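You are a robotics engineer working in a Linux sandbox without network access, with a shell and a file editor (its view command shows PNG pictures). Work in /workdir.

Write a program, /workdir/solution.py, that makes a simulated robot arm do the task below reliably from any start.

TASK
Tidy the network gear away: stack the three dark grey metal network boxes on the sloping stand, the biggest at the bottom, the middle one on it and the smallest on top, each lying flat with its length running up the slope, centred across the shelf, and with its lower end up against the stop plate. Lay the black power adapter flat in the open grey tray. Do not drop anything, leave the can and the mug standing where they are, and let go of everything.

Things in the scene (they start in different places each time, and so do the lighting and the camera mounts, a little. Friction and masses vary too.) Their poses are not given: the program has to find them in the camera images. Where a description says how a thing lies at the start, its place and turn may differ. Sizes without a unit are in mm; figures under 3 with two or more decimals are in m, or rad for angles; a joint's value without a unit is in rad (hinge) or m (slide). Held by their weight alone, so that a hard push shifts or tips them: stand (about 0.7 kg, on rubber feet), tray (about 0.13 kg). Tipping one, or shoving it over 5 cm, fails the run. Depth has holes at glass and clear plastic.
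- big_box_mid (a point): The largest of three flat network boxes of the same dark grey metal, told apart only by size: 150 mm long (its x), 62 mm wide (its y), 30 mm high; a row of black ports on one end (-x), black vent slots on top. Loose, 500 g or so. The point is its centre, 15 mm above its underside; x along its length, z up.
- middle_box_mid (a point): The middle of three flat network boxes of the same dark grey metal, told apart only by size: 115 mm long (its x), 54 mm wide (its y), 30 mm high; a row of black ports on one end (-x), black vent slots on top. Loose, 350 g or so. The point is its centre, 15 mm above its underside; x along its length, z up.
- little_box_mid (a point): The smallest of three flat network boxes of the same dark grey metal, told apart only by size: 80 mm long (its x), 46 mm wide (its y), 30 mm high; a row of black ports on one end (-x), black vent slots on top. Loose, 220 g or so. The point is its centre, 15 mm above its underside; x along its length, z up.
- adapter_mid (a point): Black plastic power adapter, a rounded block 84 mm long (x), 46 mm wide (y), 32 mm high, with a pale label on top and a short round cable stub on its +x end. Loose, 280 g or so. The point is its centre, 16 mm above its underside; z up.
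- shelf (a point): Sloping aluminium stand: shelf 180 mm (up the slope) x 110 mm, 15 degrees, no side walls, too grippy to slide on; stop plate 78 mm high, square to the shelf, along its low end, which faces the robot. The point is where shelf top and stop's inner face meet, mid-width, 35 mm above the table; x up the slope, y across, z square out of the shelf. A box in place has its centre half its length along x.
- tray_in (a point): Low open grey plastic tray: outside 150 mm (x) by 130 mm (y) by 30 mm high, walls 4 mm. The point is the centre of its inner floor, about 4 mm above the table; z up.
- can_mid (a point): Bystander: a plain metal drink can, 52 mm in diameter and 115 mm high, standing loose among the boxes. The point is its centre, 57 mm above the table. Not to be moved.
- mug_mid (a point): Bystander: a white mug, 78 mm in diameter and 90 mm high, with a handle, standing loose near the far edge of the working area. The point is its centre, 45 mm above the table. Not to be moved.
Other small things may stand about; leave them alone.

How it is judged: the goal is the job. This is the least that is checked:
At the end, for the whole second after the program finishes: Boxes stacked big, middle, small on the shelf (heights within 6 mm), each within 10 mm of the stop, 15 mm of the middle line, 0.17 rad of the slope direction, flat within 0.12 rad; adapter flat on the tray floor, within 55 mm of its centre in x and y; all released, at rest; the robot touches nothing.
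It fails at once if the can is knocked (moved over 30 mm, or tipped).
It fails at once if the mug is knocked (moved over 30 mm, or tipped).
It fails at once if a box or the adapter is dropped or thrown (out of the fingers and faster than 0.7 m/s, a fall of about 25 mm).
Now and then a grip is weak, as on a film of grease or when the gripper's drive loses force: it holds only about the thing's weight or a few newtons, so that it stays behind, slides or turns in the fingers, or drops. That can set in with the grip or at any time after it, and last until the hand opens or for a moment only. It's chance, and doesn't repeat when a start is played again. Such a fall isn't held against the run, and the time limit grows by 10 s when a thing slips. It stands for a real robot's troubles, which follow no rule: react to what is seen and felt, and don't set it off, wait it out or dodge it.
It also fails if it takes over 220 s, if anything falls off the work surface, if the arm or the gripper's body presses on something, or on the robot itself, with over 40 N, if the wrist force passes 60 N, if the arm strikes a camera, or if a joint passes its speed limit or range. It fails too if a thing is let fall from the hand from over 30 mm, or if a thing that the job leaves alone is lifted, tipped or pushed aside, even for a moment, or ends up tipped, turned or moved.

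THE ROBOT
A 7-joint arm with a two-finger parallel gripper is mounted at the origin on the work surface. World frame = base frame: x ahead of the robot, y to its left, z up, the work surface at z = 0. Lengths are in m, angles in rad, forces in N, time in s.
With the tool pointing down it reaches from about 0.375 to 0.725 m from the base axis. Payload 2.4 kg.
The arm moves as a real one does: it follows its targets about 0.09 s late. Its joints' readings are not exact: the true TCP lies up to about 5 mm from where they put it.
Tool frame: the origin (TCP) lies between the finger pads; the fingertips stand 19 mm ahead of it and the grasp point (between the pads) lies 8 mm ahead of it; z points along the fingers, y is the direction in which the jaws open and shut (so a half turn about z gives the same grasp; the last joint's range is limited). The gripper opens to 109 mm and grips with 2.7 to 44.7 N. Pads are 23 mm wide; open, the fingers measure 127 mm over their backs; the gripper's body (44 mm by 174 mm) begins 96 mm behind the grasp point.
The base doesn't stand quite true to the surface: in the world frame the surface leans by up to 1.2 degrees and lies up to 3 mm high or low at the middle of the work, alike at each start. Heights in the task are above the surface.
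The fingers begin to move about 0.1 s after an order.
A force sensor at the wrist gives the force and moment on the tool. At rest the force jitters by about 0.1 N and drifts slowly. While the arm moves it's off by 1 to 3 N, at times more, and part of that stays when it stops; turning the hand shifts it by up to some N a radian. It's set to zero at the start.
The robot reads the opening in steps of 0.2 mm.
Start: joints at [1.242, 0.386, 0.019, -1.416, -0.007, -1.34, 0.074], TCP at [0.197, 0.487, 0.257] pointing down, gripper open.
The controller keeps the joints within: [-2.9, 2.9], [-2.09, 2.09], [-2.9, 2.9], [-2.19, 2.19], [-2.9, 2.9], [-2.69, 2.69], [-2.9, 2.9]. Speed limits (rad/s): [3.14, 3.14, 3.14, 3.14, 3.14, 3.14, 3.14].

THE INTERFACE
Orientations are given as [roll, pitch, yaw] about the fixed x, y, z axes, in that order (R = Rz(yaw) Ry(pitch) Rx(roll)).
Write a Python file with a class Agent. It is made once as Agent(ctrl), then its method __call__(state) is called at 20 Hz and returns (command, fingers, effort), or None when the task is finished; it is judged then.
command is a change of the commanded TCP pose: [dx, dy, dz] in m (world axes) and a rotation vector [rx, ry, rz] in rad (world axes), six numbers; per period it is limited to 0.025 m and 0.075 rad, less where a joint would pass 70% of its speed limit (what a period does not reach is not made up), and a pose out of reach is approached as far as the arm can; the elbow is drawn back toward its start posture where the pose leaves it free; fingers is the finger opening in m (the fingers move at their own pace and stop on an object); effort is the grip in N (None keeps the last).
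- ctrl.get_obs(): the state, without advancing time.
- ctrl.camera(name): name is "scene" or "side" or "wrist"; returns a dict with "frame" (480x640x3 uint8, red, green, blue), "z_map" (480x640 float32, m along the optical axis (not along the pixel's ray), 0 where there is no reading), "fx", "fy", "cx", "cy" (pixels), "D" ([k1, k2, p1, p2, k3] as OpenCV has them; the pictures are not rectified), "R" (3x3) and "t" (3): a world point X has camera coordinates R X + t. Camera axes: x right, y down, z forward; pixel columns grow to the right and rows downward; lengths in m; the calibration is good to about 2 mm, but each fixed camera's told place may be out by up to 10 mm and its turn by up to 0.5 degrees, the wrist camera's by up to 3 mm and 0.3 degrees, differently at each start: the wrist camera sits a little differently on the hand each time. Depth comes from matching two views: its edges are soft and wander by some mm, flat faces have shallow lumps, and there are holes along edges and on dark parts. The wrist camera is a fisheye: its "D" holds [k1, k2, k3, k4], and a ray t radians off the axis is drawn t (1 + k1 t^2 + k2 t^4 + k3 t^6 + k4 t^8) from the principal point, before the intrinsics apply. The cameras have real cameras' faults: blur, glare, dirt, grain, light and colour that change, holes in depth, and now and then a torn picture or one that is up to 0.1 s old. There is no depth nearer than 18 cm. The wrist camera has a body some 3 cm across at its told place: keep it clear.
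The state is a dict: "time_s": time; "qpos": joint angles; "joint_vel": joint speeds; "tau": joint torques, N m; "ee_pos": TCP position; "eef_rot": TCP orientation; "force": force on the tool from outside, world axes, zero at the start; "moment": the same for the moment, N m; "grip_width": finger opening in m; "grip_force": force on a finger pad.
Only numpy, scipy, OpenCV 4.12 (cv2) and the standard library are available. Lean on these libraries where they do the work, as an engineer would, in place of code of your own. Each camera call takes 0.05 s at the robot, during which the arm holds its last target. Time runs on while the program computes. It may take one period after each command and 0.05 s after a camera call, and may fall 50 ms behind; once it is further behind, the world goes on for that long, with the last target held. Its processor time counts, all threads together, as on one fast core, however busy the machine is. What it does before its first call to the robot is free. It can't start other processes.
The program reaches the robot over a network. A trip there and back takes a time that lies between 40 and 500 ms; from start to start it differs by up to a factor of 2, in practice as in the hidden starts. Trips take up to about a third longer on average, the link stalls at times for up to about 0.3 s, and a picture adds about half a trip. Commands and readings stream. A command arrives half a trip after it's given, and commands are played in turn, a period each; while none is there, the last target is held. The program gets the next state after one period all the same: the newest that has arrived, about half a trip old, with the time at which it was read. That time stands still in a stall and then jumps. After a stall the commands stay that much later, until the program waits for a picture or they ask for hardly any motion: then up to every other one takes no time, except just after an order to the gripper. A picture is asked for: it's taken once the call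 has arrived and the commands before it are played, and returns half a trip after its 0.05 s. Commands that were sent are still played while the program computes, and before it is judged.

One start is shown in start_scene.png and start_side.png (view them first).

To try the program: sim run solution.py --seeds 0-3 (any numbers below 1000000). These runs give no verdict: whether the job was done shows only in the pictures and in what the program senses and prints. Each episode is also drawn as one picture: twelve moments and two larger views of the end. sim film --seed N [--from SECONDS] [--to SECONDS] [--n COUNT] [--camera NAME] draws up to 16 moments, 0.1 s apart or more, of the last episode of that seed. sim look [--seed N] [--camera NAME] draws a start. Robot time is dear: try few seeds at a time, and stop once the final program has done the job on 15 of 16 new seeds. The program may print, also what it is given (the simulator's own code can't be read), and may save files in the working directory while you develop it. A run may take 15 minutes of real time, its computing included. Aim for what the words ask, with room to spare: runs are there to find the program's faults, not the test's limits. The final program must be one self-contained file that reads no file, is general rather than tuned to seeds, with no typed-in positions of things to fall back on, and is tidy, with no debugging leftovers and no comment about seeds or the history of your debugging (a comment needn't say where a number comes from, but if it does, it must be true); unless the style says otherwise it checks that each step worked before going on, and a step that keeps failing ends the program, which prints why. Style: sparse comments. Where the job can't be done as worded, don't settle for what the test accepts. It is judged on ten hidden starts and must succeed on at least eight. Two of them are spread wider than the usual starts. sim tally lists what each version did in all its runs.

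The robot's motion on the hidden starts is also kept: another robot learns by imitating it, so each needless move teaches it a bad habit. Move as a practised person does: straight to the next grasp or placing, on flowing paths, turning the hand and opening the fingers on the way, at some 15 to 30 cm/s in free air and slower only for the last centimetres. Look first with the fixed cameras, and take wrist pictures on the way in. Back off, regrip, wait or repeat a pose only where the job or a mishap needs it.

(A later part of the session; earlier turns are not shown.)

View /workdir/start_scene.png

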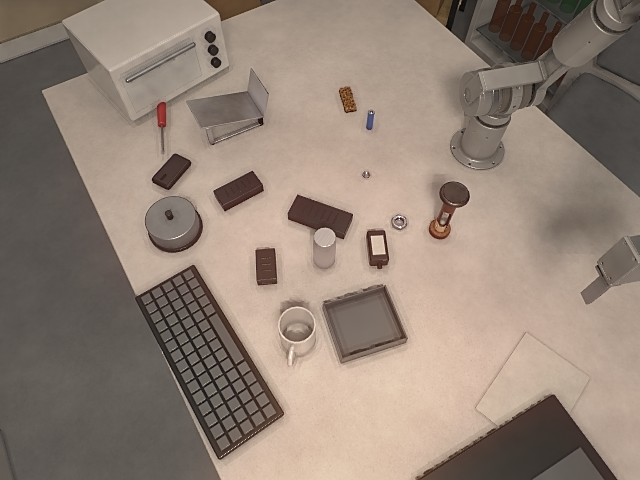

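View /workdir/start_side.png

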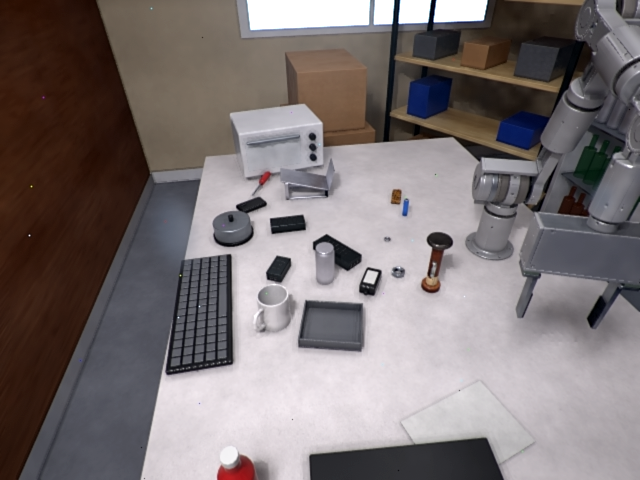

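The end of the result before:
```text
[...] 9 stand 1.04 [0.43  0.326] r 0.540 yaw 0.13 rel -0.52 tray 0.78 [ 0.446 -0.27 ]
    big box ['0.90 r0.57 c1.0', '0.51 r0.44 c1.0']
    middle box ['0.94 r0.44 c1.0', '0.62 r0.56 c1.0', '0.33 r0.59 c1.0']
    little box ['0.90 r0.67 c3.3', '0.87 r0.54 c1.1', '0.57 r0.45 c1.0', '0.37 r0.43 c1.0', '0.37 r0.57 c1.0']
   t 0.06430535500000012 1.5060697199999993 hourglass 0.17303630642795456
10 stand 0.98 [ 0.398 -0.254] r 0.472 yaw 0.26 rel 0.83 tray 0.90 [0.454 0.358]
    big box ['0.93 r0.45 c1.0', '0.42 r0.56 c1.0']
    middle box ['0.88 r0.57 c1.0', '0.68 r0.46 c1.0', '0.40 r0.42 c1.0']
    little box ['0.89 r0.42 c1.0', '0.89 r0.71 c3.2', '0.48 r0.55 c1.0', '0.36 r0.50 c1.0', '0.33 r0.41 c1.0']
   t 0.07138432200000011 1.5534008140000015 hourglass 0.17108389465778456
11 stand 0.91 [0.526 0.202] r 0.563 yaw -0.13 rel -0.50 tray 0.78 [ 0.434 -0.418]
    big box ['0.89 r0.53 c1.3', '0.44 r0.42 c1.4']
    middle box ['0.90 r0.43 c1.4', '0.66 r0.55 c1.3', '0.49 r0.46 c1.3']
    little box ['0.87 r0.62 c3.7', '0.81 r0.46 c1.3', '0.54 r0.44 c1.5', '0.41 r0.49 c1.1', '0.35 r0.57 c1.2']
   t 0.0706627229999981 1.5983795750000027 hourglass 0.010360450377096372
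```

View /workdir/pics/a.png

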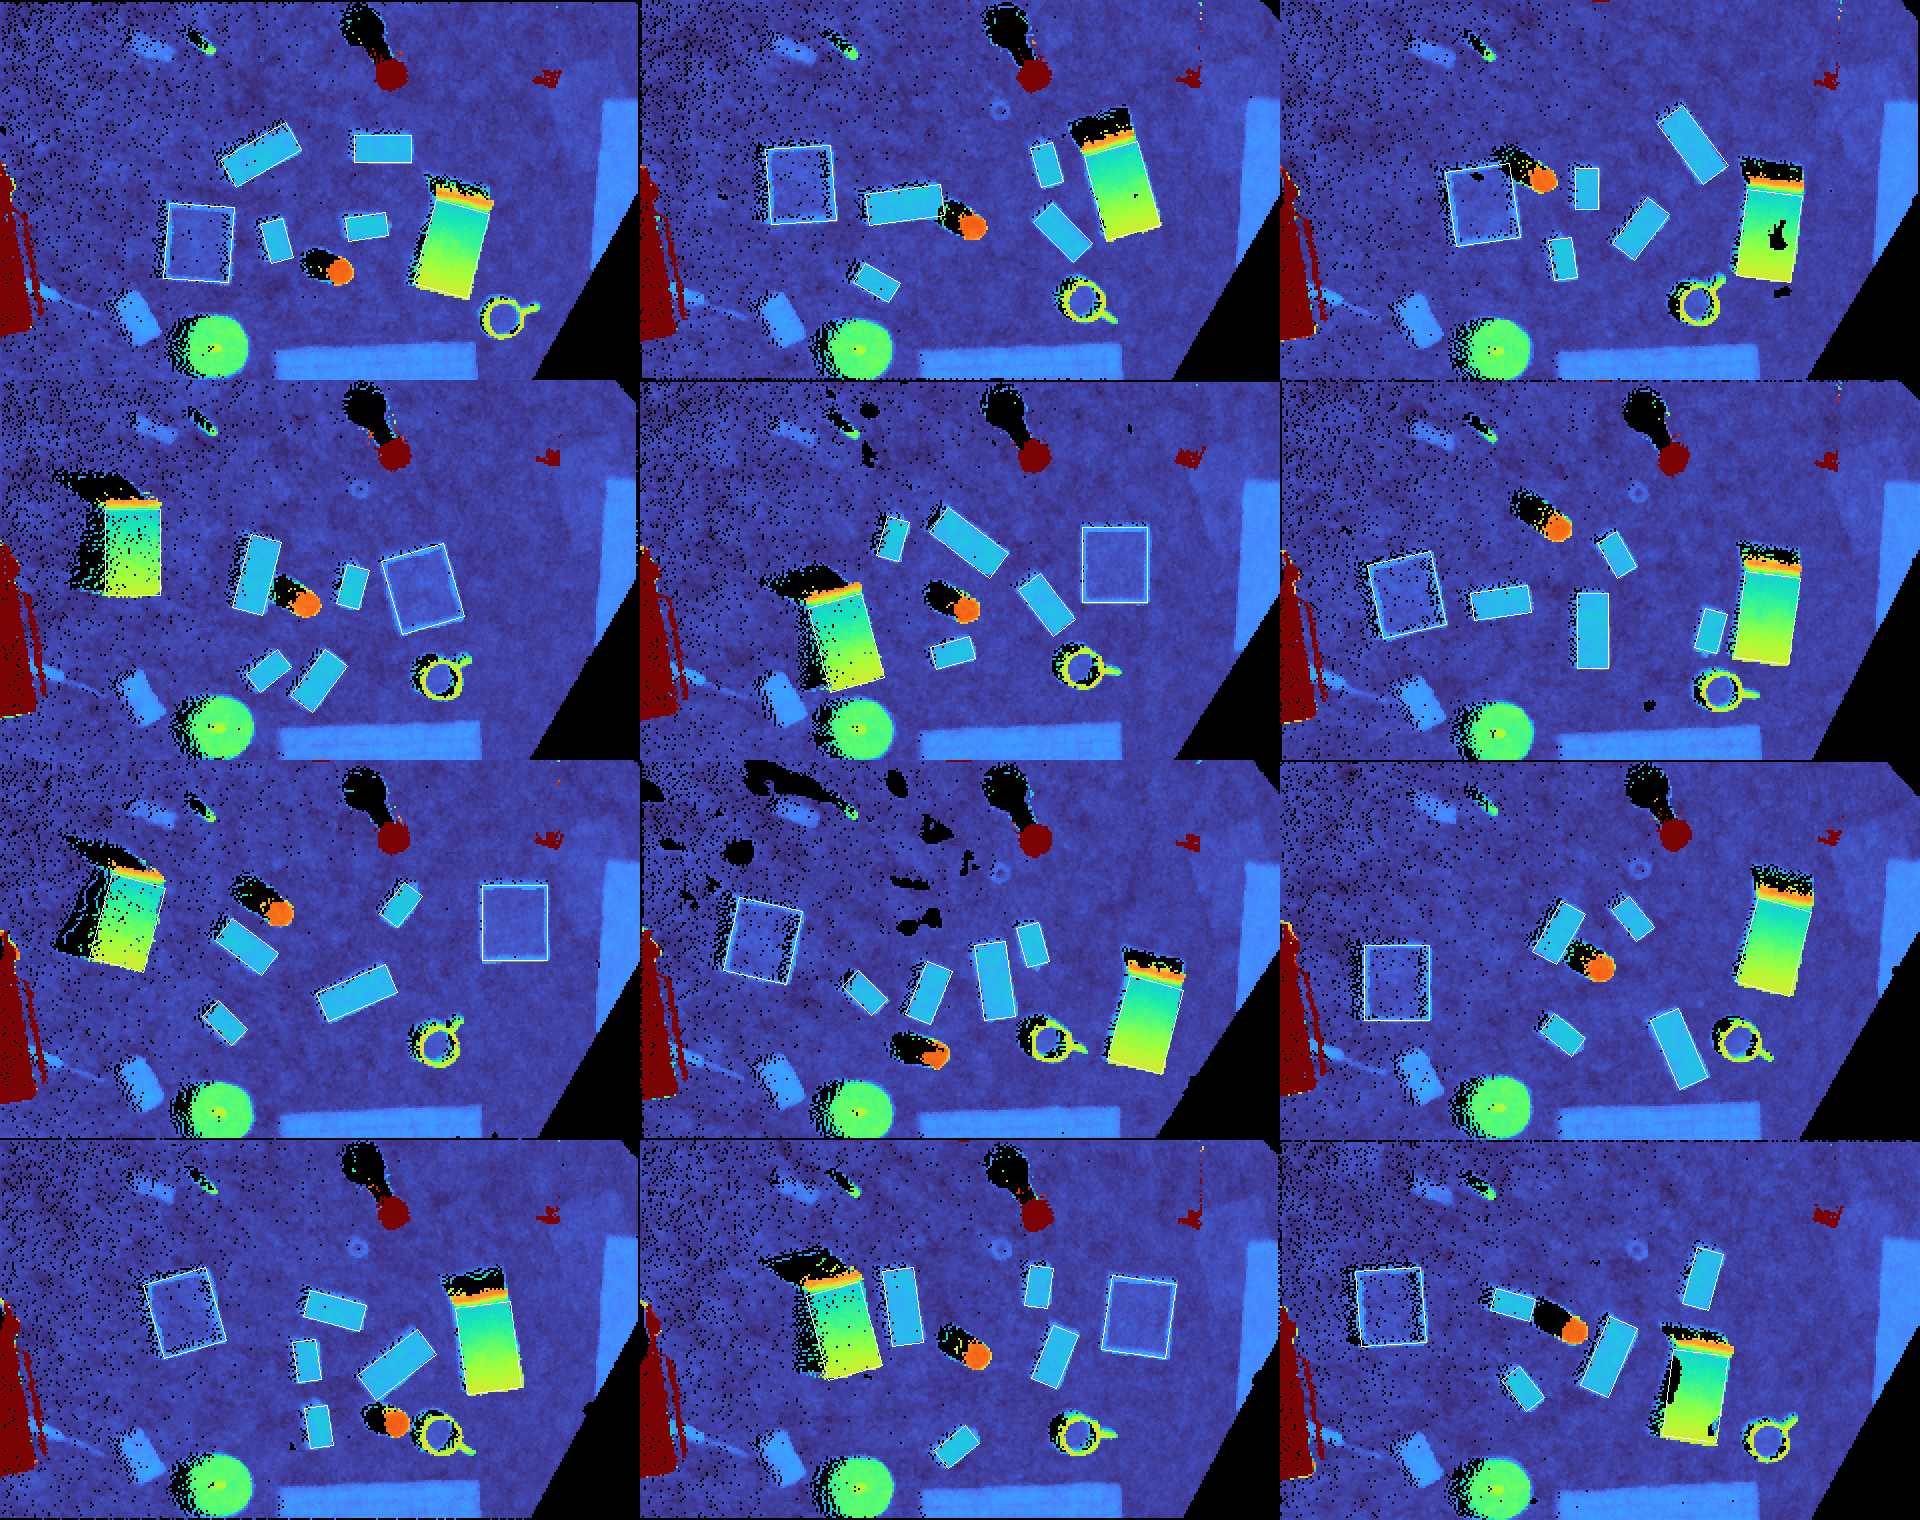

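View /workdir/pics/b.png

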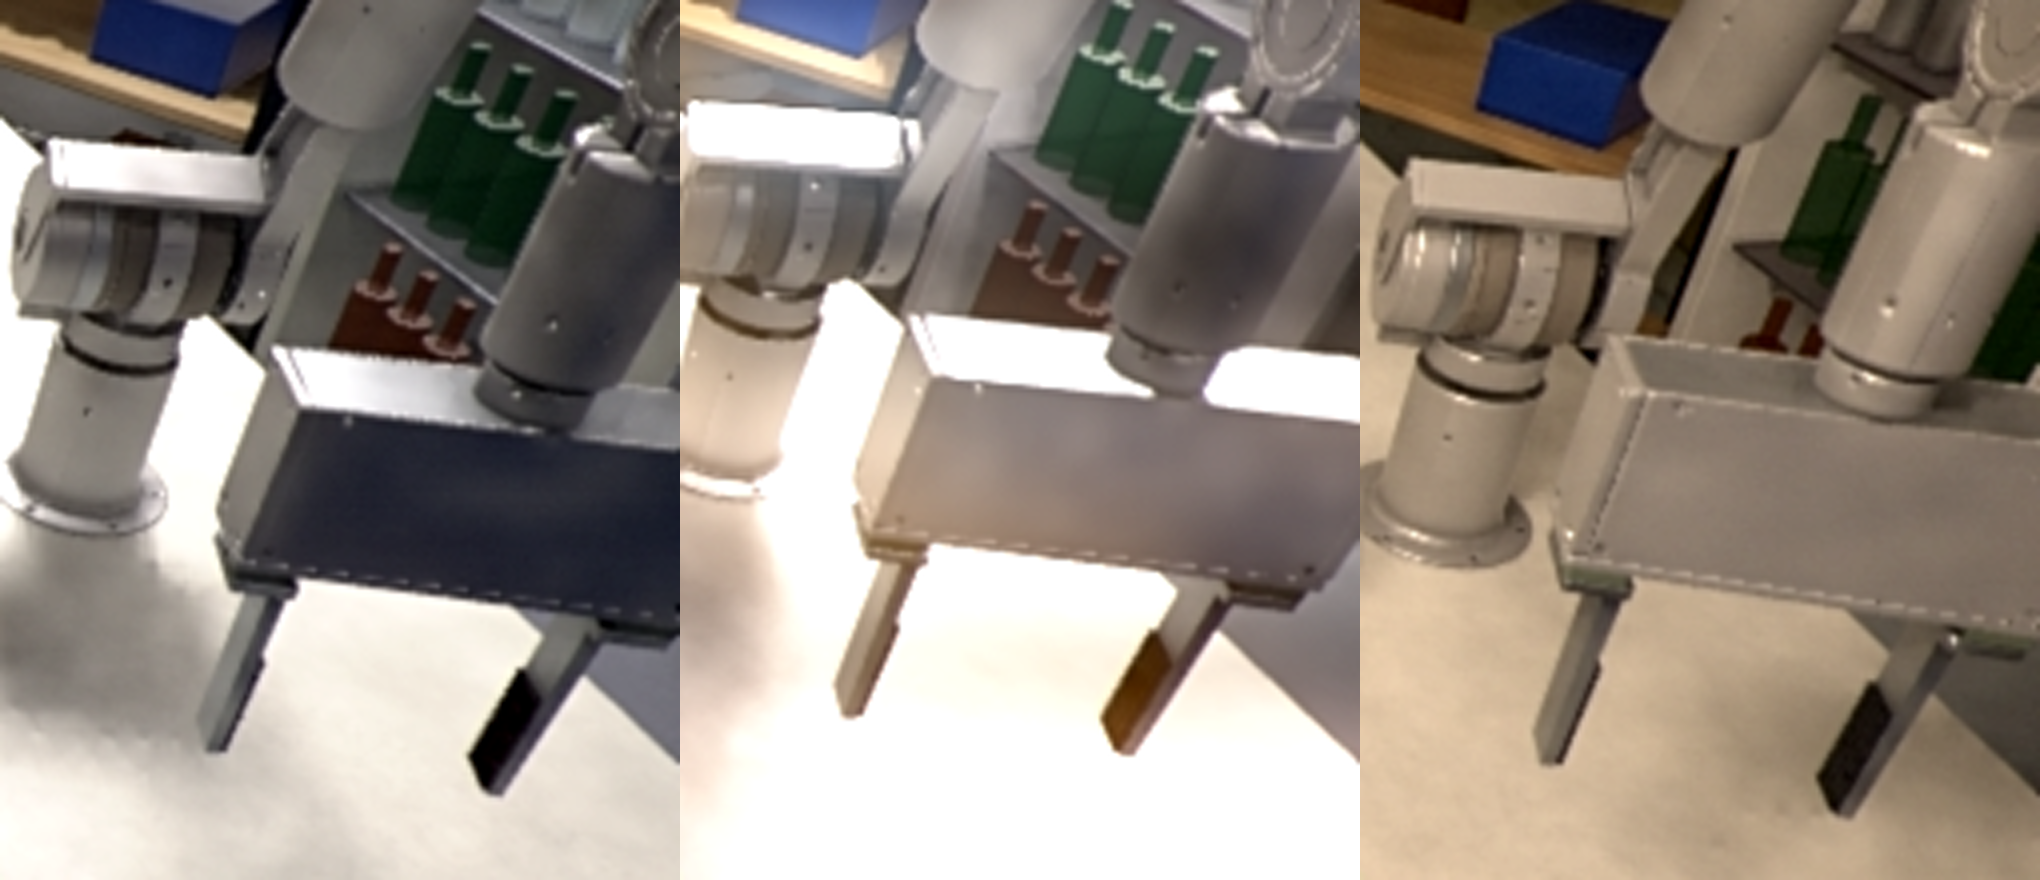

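```bash
cd /workdir; cat p1.py > e1.py; cat >> e1.py <<'E'
import pickle,os
FLIP=pose(roll=np.pi)
class Agent:
    def __init__(s,c):
        s.c=c;s.g=s.run();s.w=.109;s.f=40;s.log=[];s.shots=[];s.tag=''
    def __call__(s,st):
        s.st=st;r=next(s.g,None)
        s.log.append((st,s.T.copy(),s.w,s.tag))
        if r is None: pickle.dump((s.log,s.shots,s.info),open('/workdir/data/e1.pkl','wb'));return None
        return r,s.w,s.f
    def go(s,T,dur,tag=''):
        s.tag=tag;A=s.T.copy();n=int(dur*20);rv=Rotation.from_matrix(T[:3,:3]@A[:3,:3].T).as_rotvec()
        u=np.linspace(0,1,n+1);u=np.diff(u*u*(3-2*u))
        for k in u:
            d=np.r_[T[:3,3]-A[:3,3],rv]*k
            s.T[:3,3]+=d[:3];s.T[:3,:3]=Rotation.from_rotvec(d[3:]).as_matrix()@s.T[:3,:3]
            yield d
    def shot(s,tag,n='wrist'):
        yield from s.go(s.T.copy(),.1)
        s.shots.append((tag,s.c.camera(n),s.c.get_obs()))
    def touch(s,d,lim,tag):
        yield from s.go(s.T.copy(),.6,'wait');f0=s.st['force'].copy()
        for i in range(int(lim/.0003)):
            if -(s.st['force']-f0)@d>2.5:break
            yield from s.go(moved(s.T,d*.0003),.05,tag)
        yield from s.go(s.T.copy(),.7,tag)
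    def run(s):
        s.T=pose(s.st['ee_pos'],*s.st['eef_rot']);yield from s.shot('scene','scene')
        L=levelling(np.array([.014,.0107,1]));Li=L.T@pose((0,0,.007))
        v=View(s.shots[0][1],False);v.transform(L);v.level();v.transform(pose((0,0,-v.table)));H=height_map(v.points)
        S=Li@find_stand(H)[1];s.info={'S':S};Bs=[Li@find_blocks(H,SIZE[n],1)[0][1] for n in BOXES[:2]]
        for k,B in enumerate(Bs):
            sz=SIZE[BOXES[k]]
            if B[0,0]<0:B=B@pose(yaw=np.pi)
            s.info[k]=B;G=B@pose((0,0,.012))@FLIP;s.w=sz[1]+.035
            yield from s.go(moved(G,[0,0,.2]),3,'fly');yield from s.shot('h200')
            yield from s.go(moved(G,[0,0,.11]),.8);yield from s.shot('h110')
            yield from s.go(moved(G,[0,0,.07]),.6);yield from s.shot('h70')
            yield from s.go(G,1);s.w=0;yield from s.go(G,1.8,'close')
            yield from s.go(moved(G,[0,0,.17]),1.2,'lift');yield from s.shot('held')
            P=S@pose((sz[0]/2+.012,0,.027+.03*k))@FLIP
            yield from s.go(moved(P,S[:3,:3]@[0,-.11,.12]),2.5,'carry');yield from s.shot('s1')
            yield from s.go(moved(P,S[:3,:3]@[-.02,-.10,.06]),1);yield from s.shot('s2')
            yield from s.go(moved(P,S[:3,:3]@[0,0,.06]),1);yield from s.shot('s3')
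            yield from s.go(moved(P,S[:3,:3]@[0,0,.008]),1)
            yield from s.touch(-S[:3,0],.025,'stop')
            yield from s.go(moved(s.T,S[:3,0]*.002),.3,'stop')
            yield from s.touch(-S[:3,2],.02,'down')
            s.w=sz[1]+.025;yield from s.go(s.T.copy(),1.2,'open')
            yield from s.go(moved(s.T,S[:3,2]*.11),1,'up');yield from s.shot('after')
E
sim run e1.py --seeds 0; cat > t2.py <<'E'
import pickle,numpy as np,cv2
np.set_printoptions(precision=2,suppress=True,linewidth=200)
log,shots,info=pickle.load(open('data/e1.pkl','rb'))
ims=[];dd=[]
for t,c,st in shots[1:9]:
    ims.append(cv2.resize(c['frame'][130:370,200:440,::-1],None,fx=2,fy=2,interpolation=2))
    z=c['z_map'][130:370,200:440];im=cv2.applyColorMap(np.clip((z-.15)/.27*255,0,255).astype('u1'),cv2.COLORMAP_TURBO);im[z==0]=0
    dd.append(cv2.resize(im,None,fx=2,fy=2,interpolation=0))
cv2.imwrite('pics/a.png',np.vstack([np.hstack(ims[:4]),np.hstack(dd[:4]),np.hstack(ims[4:]),np.hstack(dd[4:])]))
for i,(st,T,w,tag) in enumerate(log[:len(log)//2]):
    if tag and i%(2 if tag in('close','open','lift') else 4)==0:print(i,tag,'%.2f'%st['time_s'],T[:3,3]*1e3,(st['ee_pos']-T[:3,3])*1e3,st['force'],st['moment']*10,'%.1f %.1f'%(st['grip_width']*1e3,st['grip_force']))
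E
python3 t2.py
```

View /workdir/pics/a.png

```text
seed 0: ran (59.28 s, 0.99 s of it while the program computed)
  peaks (forces smoothed over 0.04 s; joint_speed as a share of its limit): {'wrist_N': 17.01, 'joint_speed': 0.24}
seed 0 drawn, picture: /workdir/pics/film_13_0.png
1 run
4 fly 1.50 [194.86 483.06 257.05] [-1.57  4.42  0.24] [-0.15 -0.11 -0.14] [-0.05 -0.02 -0.01] 108.8 0.0
8 fly 1.65 [201.46 464.66 256.21] [-8.19 22.82  1.09] [-0.    0.11 -0.06] [-0.05  0.04 -0.04] 108.8 0.0
12 fly 1.92 [212.51 433.89 254.8 ] [-18.28  53.63   3.35] [0.11 0.4  0.09] [ 0.23  0.23 -0.04] 104.8 0.0
16 fly 2.12 [227.22 392.9  252.92] [-26.03  79.63   4.36] [-0.94  0.63 -0.34] [ 0.28  0.29 -0.05] 97.1 0.0
20 fly 2.29 [244.82 343.84 250.67] [-35.04 106.08   5.43] [0.2  0.83 0.14] [0.17 0.2  0.05] 97.1 0.0
24 fly 2.51 [264.55 288.87 248.15] [-40.33 121.23   6.29] [-0.97 -0.52 -0.8 ] [0.18 0.13 0.03] 97.1 0.0
28 fly 2.67 [285.63 230.13 245.46] [-48.76 143.66   7.45] [ 0.04  0.47 -0.47] [ 0.3   0.08 -0.06] 97.1 0.0
32 fly 2.88 [307.29 169.77 242.69] [-51.2  150.     7.85] [ 0.65 -0.44 -0.26] [ 0.23 -0.16 -0.1 ] 97.1 0.0
36 fly 3.07 [328.76 109.96 239.95] [-53.22 155.58   8.16] [0.12 0.45 0.2 ] [ 0.04 -0.13 -0.12] 97.1 0.0
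40 fly 3.33 [349.26  52.83 237.33] [-47.35 141.61   7.85] [ 0.62 -0.35 -0.25] [ 0.52  0.02 -0.08] 97.1 0.0
44 fly 3.53 [368.02   0.54 234.94] [-49.01 144.24   7.35] [ 0.98 -0.5  -2.18] [-0.26  0.23 -0.01] 97.1 0.0
48 fly 3.67 [384.28 -44.75 232.86] [-51.29 149.81   7.97] [-0.11 -0.74 -0.23] [-0.04 -0.06  0.04] 97.1 0.0
52 fly 3.92 [397.25 -80.9  231.2 ] [-39.52 113.43   5.56] [-0.29 -0.65 -0.67] [-0.27  0.05 -0.03] 97.1 0.0
56 fly 4.10 [ 406.17 -105.75  230.06] [-32.46  93.17   4.7 ] [ 0.7  -1.95 -0.18] [-0.41 -0.08 -0.21] 97.1 0.0
60 fly 4.27 [ 410.27 -117.16  229.54] [-23.3   68.08   3.58] [ 0.4  -2.08  0.15] [-0.26 -0.01 -0.15] 97.1 0.0
116 close 8.84 [ 410.44 -117.66   29.52] [ 3.59 -0.8  38.73] [-0.23 -1.18 -0.31] [-0.24 -0.   -0.1 ] 97.1 0.0
118 close 8.99 [ 410.44 -117.66   29.52] [ 3.24 -0.68 23.03] [-0.15 -1.79  0.62] [-0.32  0.07 -0.07] 97.1 0.0
120 close 9.09 [ 410.44 -117.66   29.52] [ 3.18 -0.66 13.77] [-0.44 -1.6   0.08] [-0.25  0.04 -0.11] 97.1 0.0
122 close 9.18 [ 410.44 -117.66   29.52] [ 3.16 -0.66  6.93] [ 0.04 -1.63  0.04] [-0.39  0.04 -0.2 ] 97.1 0.0
124 close 9.28 [ 410.44 -117.66   29.52] [ 3.15 -0.65  2.03] [ 0.23 -1.42 -0.11] [-0.33 -0.05 -0.1 ] 97.1 0.0
126 close 9.39 [ 410.44 -117.66   29.52] [ 3.26 -0.52  0.31] [ 0.02 -1.03 -0.34] [-0.3  -0.06 -0.22] 97.1 0.0
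128 close 9.45 [ 410.44 -117.66   29.52] [ 3.35 -0.46  0.16] [ 0.1  -1.28 -0.38] [-0.26  0.01 -0.1 ] 92.9 0.0
130 close 9.59 [ 410.44 -117.66   29.52] [ 3.23 -0.54 -0.11] [ 0.18 -1.42 -0.21] [-0.33  0.04 -0.04] 73.9 0.0
132 close 9.69 [ 410.44 -117.66   29.52] [ 3.87 -0.66 -0.29] [ 0.1  -1.76 -0.24] [-1.1   0.2  -0.11] 62.8 39.1
134 close 9.72 [ 410.44 -117.66   29.52] [ 3.86 -0.66 -0.3 ] [ 0.04 -1.08  2.57] [ 0.79 -0.52  0.02] 62.8 39.2
136 close 9.82 [ 410.44 -117.66   29.52] [ 3.87 -0.66 -0.32] [-0.24 -1.2   4.59] [ 0.46 -0.93  0.45] 62.8 39.2
138 close 9.97 [ 410.44 -117.66   29.52] [ 3.87 -0.67 -0.31] [-0.19 -1.35  2.91] [ 0.56 -0.65  0.65] 62.8 39.2
140 close 10.10 [ 410.44 -117.66   29.52] [ 3.84 -0.69 -0.29] [ 0.63 -1.52  0.9 ] [-0.21 -1.36  0.43] 62.8 39.2
142 close 10.19 [ 410.44 -117.66   29.52] [ 3.74 -0.71 -0.29] [ 1.17 -1.19 -0.51] [-0.14 -2.33  0.07] 62.8 39.1
144 close 10.28 [ 410.44 -117.66   29.52] [ 3.44 -0.76 -0.27] [ 1.   -1.62 -1.75] [-0.3  -2.77 -0.01] 62.8 39.1
146 close 10.38 [ 410.44 -117.66   29.52] [ 3.11 -0.72 -0.23] [ 0.46 -1.51 -2.37] [-0.32 -2.27 -0.15] 62.8 39.1
148 close 10.46 [ 410.44 -117.66   29.52] [ 2.93 -0.71 -0.2 ] [ 0.56 -1.39 -2.98] [-0.47 -1.77 -0.25] 62.8 39.1
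150 close 10.56 [ 410.44 -117.66   29.52] [ 2.77 -0.68 -0.18] [ 0.16 -1.31 -3.54] [-0.53 -1.25 -0.3 ] 62.8 39.1
152 lift 10.66 [ 410.44 -117.66   30.38] [ 2.69 -0.63 -1.02] [ 0.49 -1.69 -4.16] [-0.81 -0.75 -0.16] 62.8 39.1
154 lift 10.72 [ 410.44 -117.66   36.82] [ 2.65 -0.57 -7.46] [ 0.02 -1.61 -4.57] [-0.67 -0.53 -0.22] 62.8 39.1
156 lift 10.82 [ 410.44 -117.66   48.58] [  2.64  -0.47 -19.19] [-0.08 -1.5  -4.92] [-0.56 -0.04 -0.11] 62.8 39.1
158 lift 11.00 [ 410.44 -117.66   64.47] [  2.84  -0.48 -34.9 ] [ 0.18 -1.18 -5.37] [-0.55 -0.1  -0.08] 62.8 39.1
160 lift 11.10 [ 410.44 -117.66   83.31] [  3.03  -0.54 -53.67] [-0.05 -1.63 -5.3 ] [-0.59 -0.14 -0.14] 62.8 39.1
162 lift 11.18 [ 410.44 -117.66  103.92] [  3.16  -0.59 -73.9 ] [ 0.04 -1.35 -6.34] [-0.63 -0.43 -0.05] 62.8 39.1
164 lift 11.29 [ 410.44 -117.66  125.12] [  0.9   -0.09 -90.96] [-0.79 -1.86 -6.34] [-0.88  0.09 -0.16] 62.8 39.1
166 lift 11.39 [ 410.44 -117.66  145.73] [   0.64    0.06 -101.48] [-0.06 -1.57 -6.12] [-0.63 -0.05 -0.01] 62.8 39.1
168 lift 11.49 [ 410.44 -117.66  164.57] [   2.65   -0.68 -105.46] [ 0.24 -1.07 -7.01] [-0.95 -0.8  -0.15] 62.8 39.1
170 lift 11.58 [ 410.44 -117.66  180.46] [   2.28   -0.57 -105.05] [-0.45 -1.08 -5.91] [-0.59 -0.   -0.06] 62.8 39.1
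172 lift 11.69 [ 410.44 -117.66  192.21] [  2.2   -0.59 -95.18] [-0.34 -2.4  -4.46] [-0.78 -0.14 -0.03] 62.8 39.1
174 lift 11.80 [ 410.44 -117.66  198.66] [  2.5   -0.69 -78.83] [ 0.02 -1.32 -5.02] [-0.59 -0.41 -0.1 ] 62.8 39.1
180 carry 12.67 [ 411.71 -114.68  199.49] [ 1.83 -3.57  0.1 ] [-0.15 -1.41 -5.29] [-0.61 -0.21 -0.13] 62.8 39.1
184 carry 12.82 [ 416.97 -102.32  199.4 ] [ -3.3  -15.97   0.3 ] [ 0.25 -1.12 -5.28] [-0.57 -0.16 -0.23] 62.8 39.1
188 carry 13.06 [425.6  -82.02 199.24] [-11.33 -35.31   0.71] [ 0.25 -1.42 -5.15] [-0.8  -0.18 -0.07] 62.8 39.1
192 carry 13.27 [436.87 -55.52 199.03] [-17.86 -53.25   1.36] [-0.48 -1.51 -5.45] [-1.2   0.04 -0.15] 62.8 39.1
196 carry 13.47 [450.01 -24.61 198.79] [-23.7  -64.53   0.97] [-0.52 -1.22 -4.73] [-0.53  0.26 -0.13] 62.8 39.1
200 carry 13.69 [464.29   8.95 198.53] [-26.4  -70.44   0.84] [ 0.36 -0.86 -5.12] [-0.17  0.59 -0.21] 62.8 39.1
204 carry 13.85 [478.94  43.4  198.26] [-32.32 -81.61   0.86] [-0.37  2.51 -3.97] [5.29 0.67 0.16] 62.8 39.1
208 carry 14.07 [493.21  76.96 197.99] [-34.47 -89.2    1.62] [ 0.68 -1.52 -3.59] [-0.78  1.24 -0.17] 62.8 39.1
212 carry 14.29 [506.35 107.87 197.75] [-31.48 -78.54   0.9 ] [ 0.39 -0.59 -4.75] [ 0.75  1.91 -0.27] 62.8 39.1
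216 carry 14.48 [517.62 134.36 197.54] [-28.16 -75.63   0.73] [-0.06 -0.93 -4.49] [ 0.45  2.32 -0.23] 62.8 39.1
220 carry 14.68 [526.26 154.67 197.38] [-23.45 -63.67   0.57] [ 0.35 -0.78 -5.49] [ 1.09  2.66 -0.18] 62.8 39.1
224 carry 14.87 [531.51 167.02 197.29] [-16.92 -47.53   0.45] [-0.13 -1.34 -6.14] [ 1.03  3.08 -0.18] 62.8 39.1
296 wait 20.34 [587.72 267.59  87.25] [-0.17  1.21 13.73] [ 0.35 -1.2  -5.24] [ 0.96  4.02 -0.22] 62.8 39.1
300 wait 20.53 [587.72 267.59  87.25] [2.3  0.12 3.26] [ 0.49 -0.91 -5.09] [ 0.93  3.87 -0.14] 62.8 39.1
304 wait 20.69 [587.72 267.59  87.25] [ 3.33 -0.82  0.26] [ 0.77 -0.62 -5.24] [ 1.02  3.96 -0.19] 62.8 39.1
308 stop 20.93 [586.88 267.81  87.03] [ 4.18 -1.91  0.26] [-0.05 -0.67 -5.31] [ 0.93  3.97 -0.19] 62.8 39.1
312 stop 21.11 [585.75 268.11  86.73] [ 4.78 -1.89  0.25] [ 0.35 -0.79 -4.75] [ 1.04  3.81 -0.21] 62.8 39.1
316 stop 21.34 [584.63 268.4   86.43] [ 5.53 -1.85  0.47] [ 0.28 -0.66 -4.6 ] [ 0.94  3.82 -0.12] 62.8 39.1
320 stop 21.52 [583.51 268.7   86.13] [ 6.47 -1.16  0.99] [ 0.28 -0.5  -5.06] [ 1.15  4.   -0.07] 62.8 39.1
324 stop 21.64 [582.38 269.    85.83] [ 7.53 -0.85  1.47] [ 0.48 -0.33 -5.43] [ 1.01  3.92 -0.12] 62.8 39.1
328 stop 21.91 [581.26 269.29  85.53] [ 6.91 -1.36  0.66] [ 1.27 -0.91 -4.21] [ 0.72  1.89 -0.44] 62.8 39.1
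332 stop 22.13 [580.7  269.44  85.39] [ 7.23 -1.96  0.42] [ 3.09 -1.56 -3.63] [-0.6  -1.99 -0.78] 62.8 39.1
336 stop 22.15 [580.7  269.44  85.39] [ 7.24 -1.95  0.41] [ 3.09 -1.53 -3.73] [-0.86 -2.14 -0.87] 62.8 39.1
340 stop 22.48 [580.7  269.44  85.39] [ 4.6  -1.05  0.43] [ 3.81 -2.16 -3.29] [-1.6  -3.84 -1.03] 62.8 39.0
344 stop 22.65 [580.7  269.44  85.39] [ 3.91 -0.78  0.41] [ 4.   -2.28 -3.47] [-1.74 -4.19 -0.99] 62.8 39.0
348 stop 22.91 [582.08 269.08  85.75] [ 1.97 -0.22  0.03] [ 4.14 -1.63 -3.53] [-1.3  -4.45 -1.06] 62.8 39.0
352 wait 23.08 [582.57 268.95  85.88] [ 1.27 -0.03 -0.06] [ 4.2  -1.93 -3.64] [-1.06 -4.34 -1.15] 62.8 39.0
356 wait 23.31 [582.57 268.95  85.88] [ 1.06 -0.01  0.01] [ 4.08 -1.34 -3.82] [-0.41 -4.37 -1.13] 62.8 39.0
360 wait 23.54 [582.57 268.95  85.88] [ 0.82 -0.11  0.53] [ 3.12 -1.26 -4.57] [-0.57 -2.   -0.82] 62.8 39.0
364 down 23.71 [582.71 268.9   85.3 ] [ 0.88 -0.12  0.8 ] [ 1.36 -1.73 -4.45] [-0.43  0.87 -0.48] 62.8 39.1
368 down 23.92 [583.   268.81  84.14] [1.06 0.27 1.35] [ 0.32 -0.9  -5.32] [ 0.99  3.99 -0.25] 62.8 39.1
372 down 24.06 [583.28 268.72  82.98] [1.55 0.06 2.69] [ 0.43 -0.83 -5.73] [ 0.83  3.84 -0.22] 62.8 39.1
376 down 24.32 [583.56 268.62  81.81] [ 2.33 -0.49  3.33] [ 0.51 -1.08 -4.55] [ 0.8   3.73 -0.27] 62.8 39.1
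380 down 24.50 [583.85 268.53  80.65] [ 2.38 -0.54  3.93] [ 0.13 -1.11 -4.86] [ 0.9   4.04 -0.23] 62.8 39.1
384 down 24.70 [584.13 268.44  79.49] [ 2.55 -0.61  4.23] [-0.17 -0.52 -5.03] [ 1.13  4.02 -0.26] 62.8 39.1
388 down 24.94 [584.41 268.34  78.33] [ 2.82 -0.71  4.1 ] [ 0.24 -0.58 -5.21] [ 0.92  3.93 -0.14] 62.8 39.1
392 down 25.13 [584.7  268.25  77.17] [ 2.77 -0.3   4.23] [ 0.43 -0.69 -5.25] [ 0.9   3.94 -0.17] 62.8 39.1
396 down 25.33 [584.98 268.16  76.  ] [ 2.81 -0.09  4.31] [ 0.04 -0.58 -5.2 ] [ 1.02  4.01 -0.19] 62.8 39.1
400 down 25.49 [585.12 268.11  75.42] [ 2.85 -0.06  4.44] [-0.26 -0.67 -1.61] [-0.75  5.21 -0.73] 62.8 39.1
404 down 25.69 [585.12 268.11  75.42] [2.86 0.7  4.2 ] [-2.11 -1.74  4.6 ] [-5.22  6.45 -1.57] 62.8 39.2
408 down 25.78 [585.12 268.11  75.42] [2.89 0.73 4.13] [-3.16 -1.9   8.29] [-7.42  7.87 -2.25] 62.8 39.2
412 down 26.14 [585.12 268.11  75.42] [2.97 0.71 3.98] [-6.94 -1.4  15.69] [-9.24 12.65 -2.99] 62.8 39.2
414 open 26.22 [585.12 268.11  75.42] [2.97 0.7  3.99] [-7.07 -1.32 15.58] [-9.15 12.55 -2.96] 62.8 39.2
416 open 26.32 [585.12 268.11  75.42] [2.96 0.7  3.99] [-6.86 -1.47 15.22] [-9.08 12.44 -2.92] 62.8 39.2
418 open 26.38 [585.12 268.11  75.42] [2.96 0.7  4.  ] [-6.65 -1.36 15.21] [-9.01 12.32 -2.86] 62.8 39.2
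420 open 26.53 [585.12 268.11  75.42] [2.95 0.7  3.99] [-6.82 -1.34 15.81] [-9.01 12.21 -2.86] 62.8 39.2
422 open 26.62 [585.12 268.11  75.42] [2.96 0.69 3.99] [-6.68 -1.55 15.85] [-8.97 12.07 -2.79] 62.8 39.2
424 open 26.73 [585.12 268.11  75.42] [4.26 0.97 1.91] [-0.67 -2.08 -0.4 ] [-0.45  2.41 -0.44] 71.8 0.0
426 open 26.82 [585.12 268.11  75.42] [ 4.58 -0.05  1.04] [ 0.02 -1.14  0.1 ] [ 0.3   1.52 -0.05] 84.1 0.0
428 open 26.92 [585.12 268.11  75.42] [ 4.69 -1.02  0.73] [ 0.3  -0.69 -0.14] [ 0.38  1.59 -0.23] 86.5 0.0
430 open 26.92 [585.12 268.11  75.42] [ 4.69 -1.02  0.73] [ 0.3  -0.69 -0.14] [ 0.38  1.59 -0.23] 86.5 0.0
432 open 27.13 [585.12 268.11  75.42] [ 3.81 -0.48  0.4 ] [ 0.6  -0.72 -0.12] [ 0.26  1.53 -0.15] 87.0 0.0
434 open 27.23 [585.12 268.11  75.42] [ 3.62 -0.57  0.3 ] [ 0.55 -0.38 -0.25] [ 0.41  1.46 -0.2 ] 87.0 0.0
436 open 27.34 [585.12 268.11  75.42] [ 3.51 -0.63  0.23] [ 0.79 -0.46 -0.09] [ 0.34  1.43 -0.13] 87.0 0.0
440 up 27.54 [582.42 269.    86.5 ] [  6.11  -1.52 -10.89] [ 0.8  -0.55  0.02] [ 0.4   1.43 -0.14] 87.0 0.0
444 up 27.71 [575.97 271.11 112.92] [ 12.55  -3.73 -37.25] [ 0.41 -0.4   0.2 ] [ 0.49  1.4  -0.1 ] 87.0 0.0
448 up 27.94 [568.27 273.62 144.46] [ 17.66  -7.48 -67.03] [ 0.16 -1.12 -0.48] [ 0.6   1.43 -0.12] 87.0 0.0
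452 up 28.07 [561.82 275.73 170.88] [ 21.26  -9.03 -80.96] [ 0.8  -0.69  0.29] [ 0.49  1.34 -0.21] 87.0 0.0
456 up 28.33 [559.11 276.62 181.96] [ 15.59  -5.83 -50.4 ] [ 0.41 -0.05  0.43] [ 0.31  1.45 -0.15] 87.0 0.0
460 fly 29.21 [558.59 276.13 182.11] [ 3.54  0.11 -0.18] [ 0.39 -0.9  -0.12] [ 0.24  1.58 -0.06] 87.0 0.0
464 fly 29.43 [554.61 272.41 183.23] [ 7.67  3.58 -1.19] [ 0.4  -0.69 -0.09] [ 0.28  1.5  -0.2 ] 87.0 0.0
```

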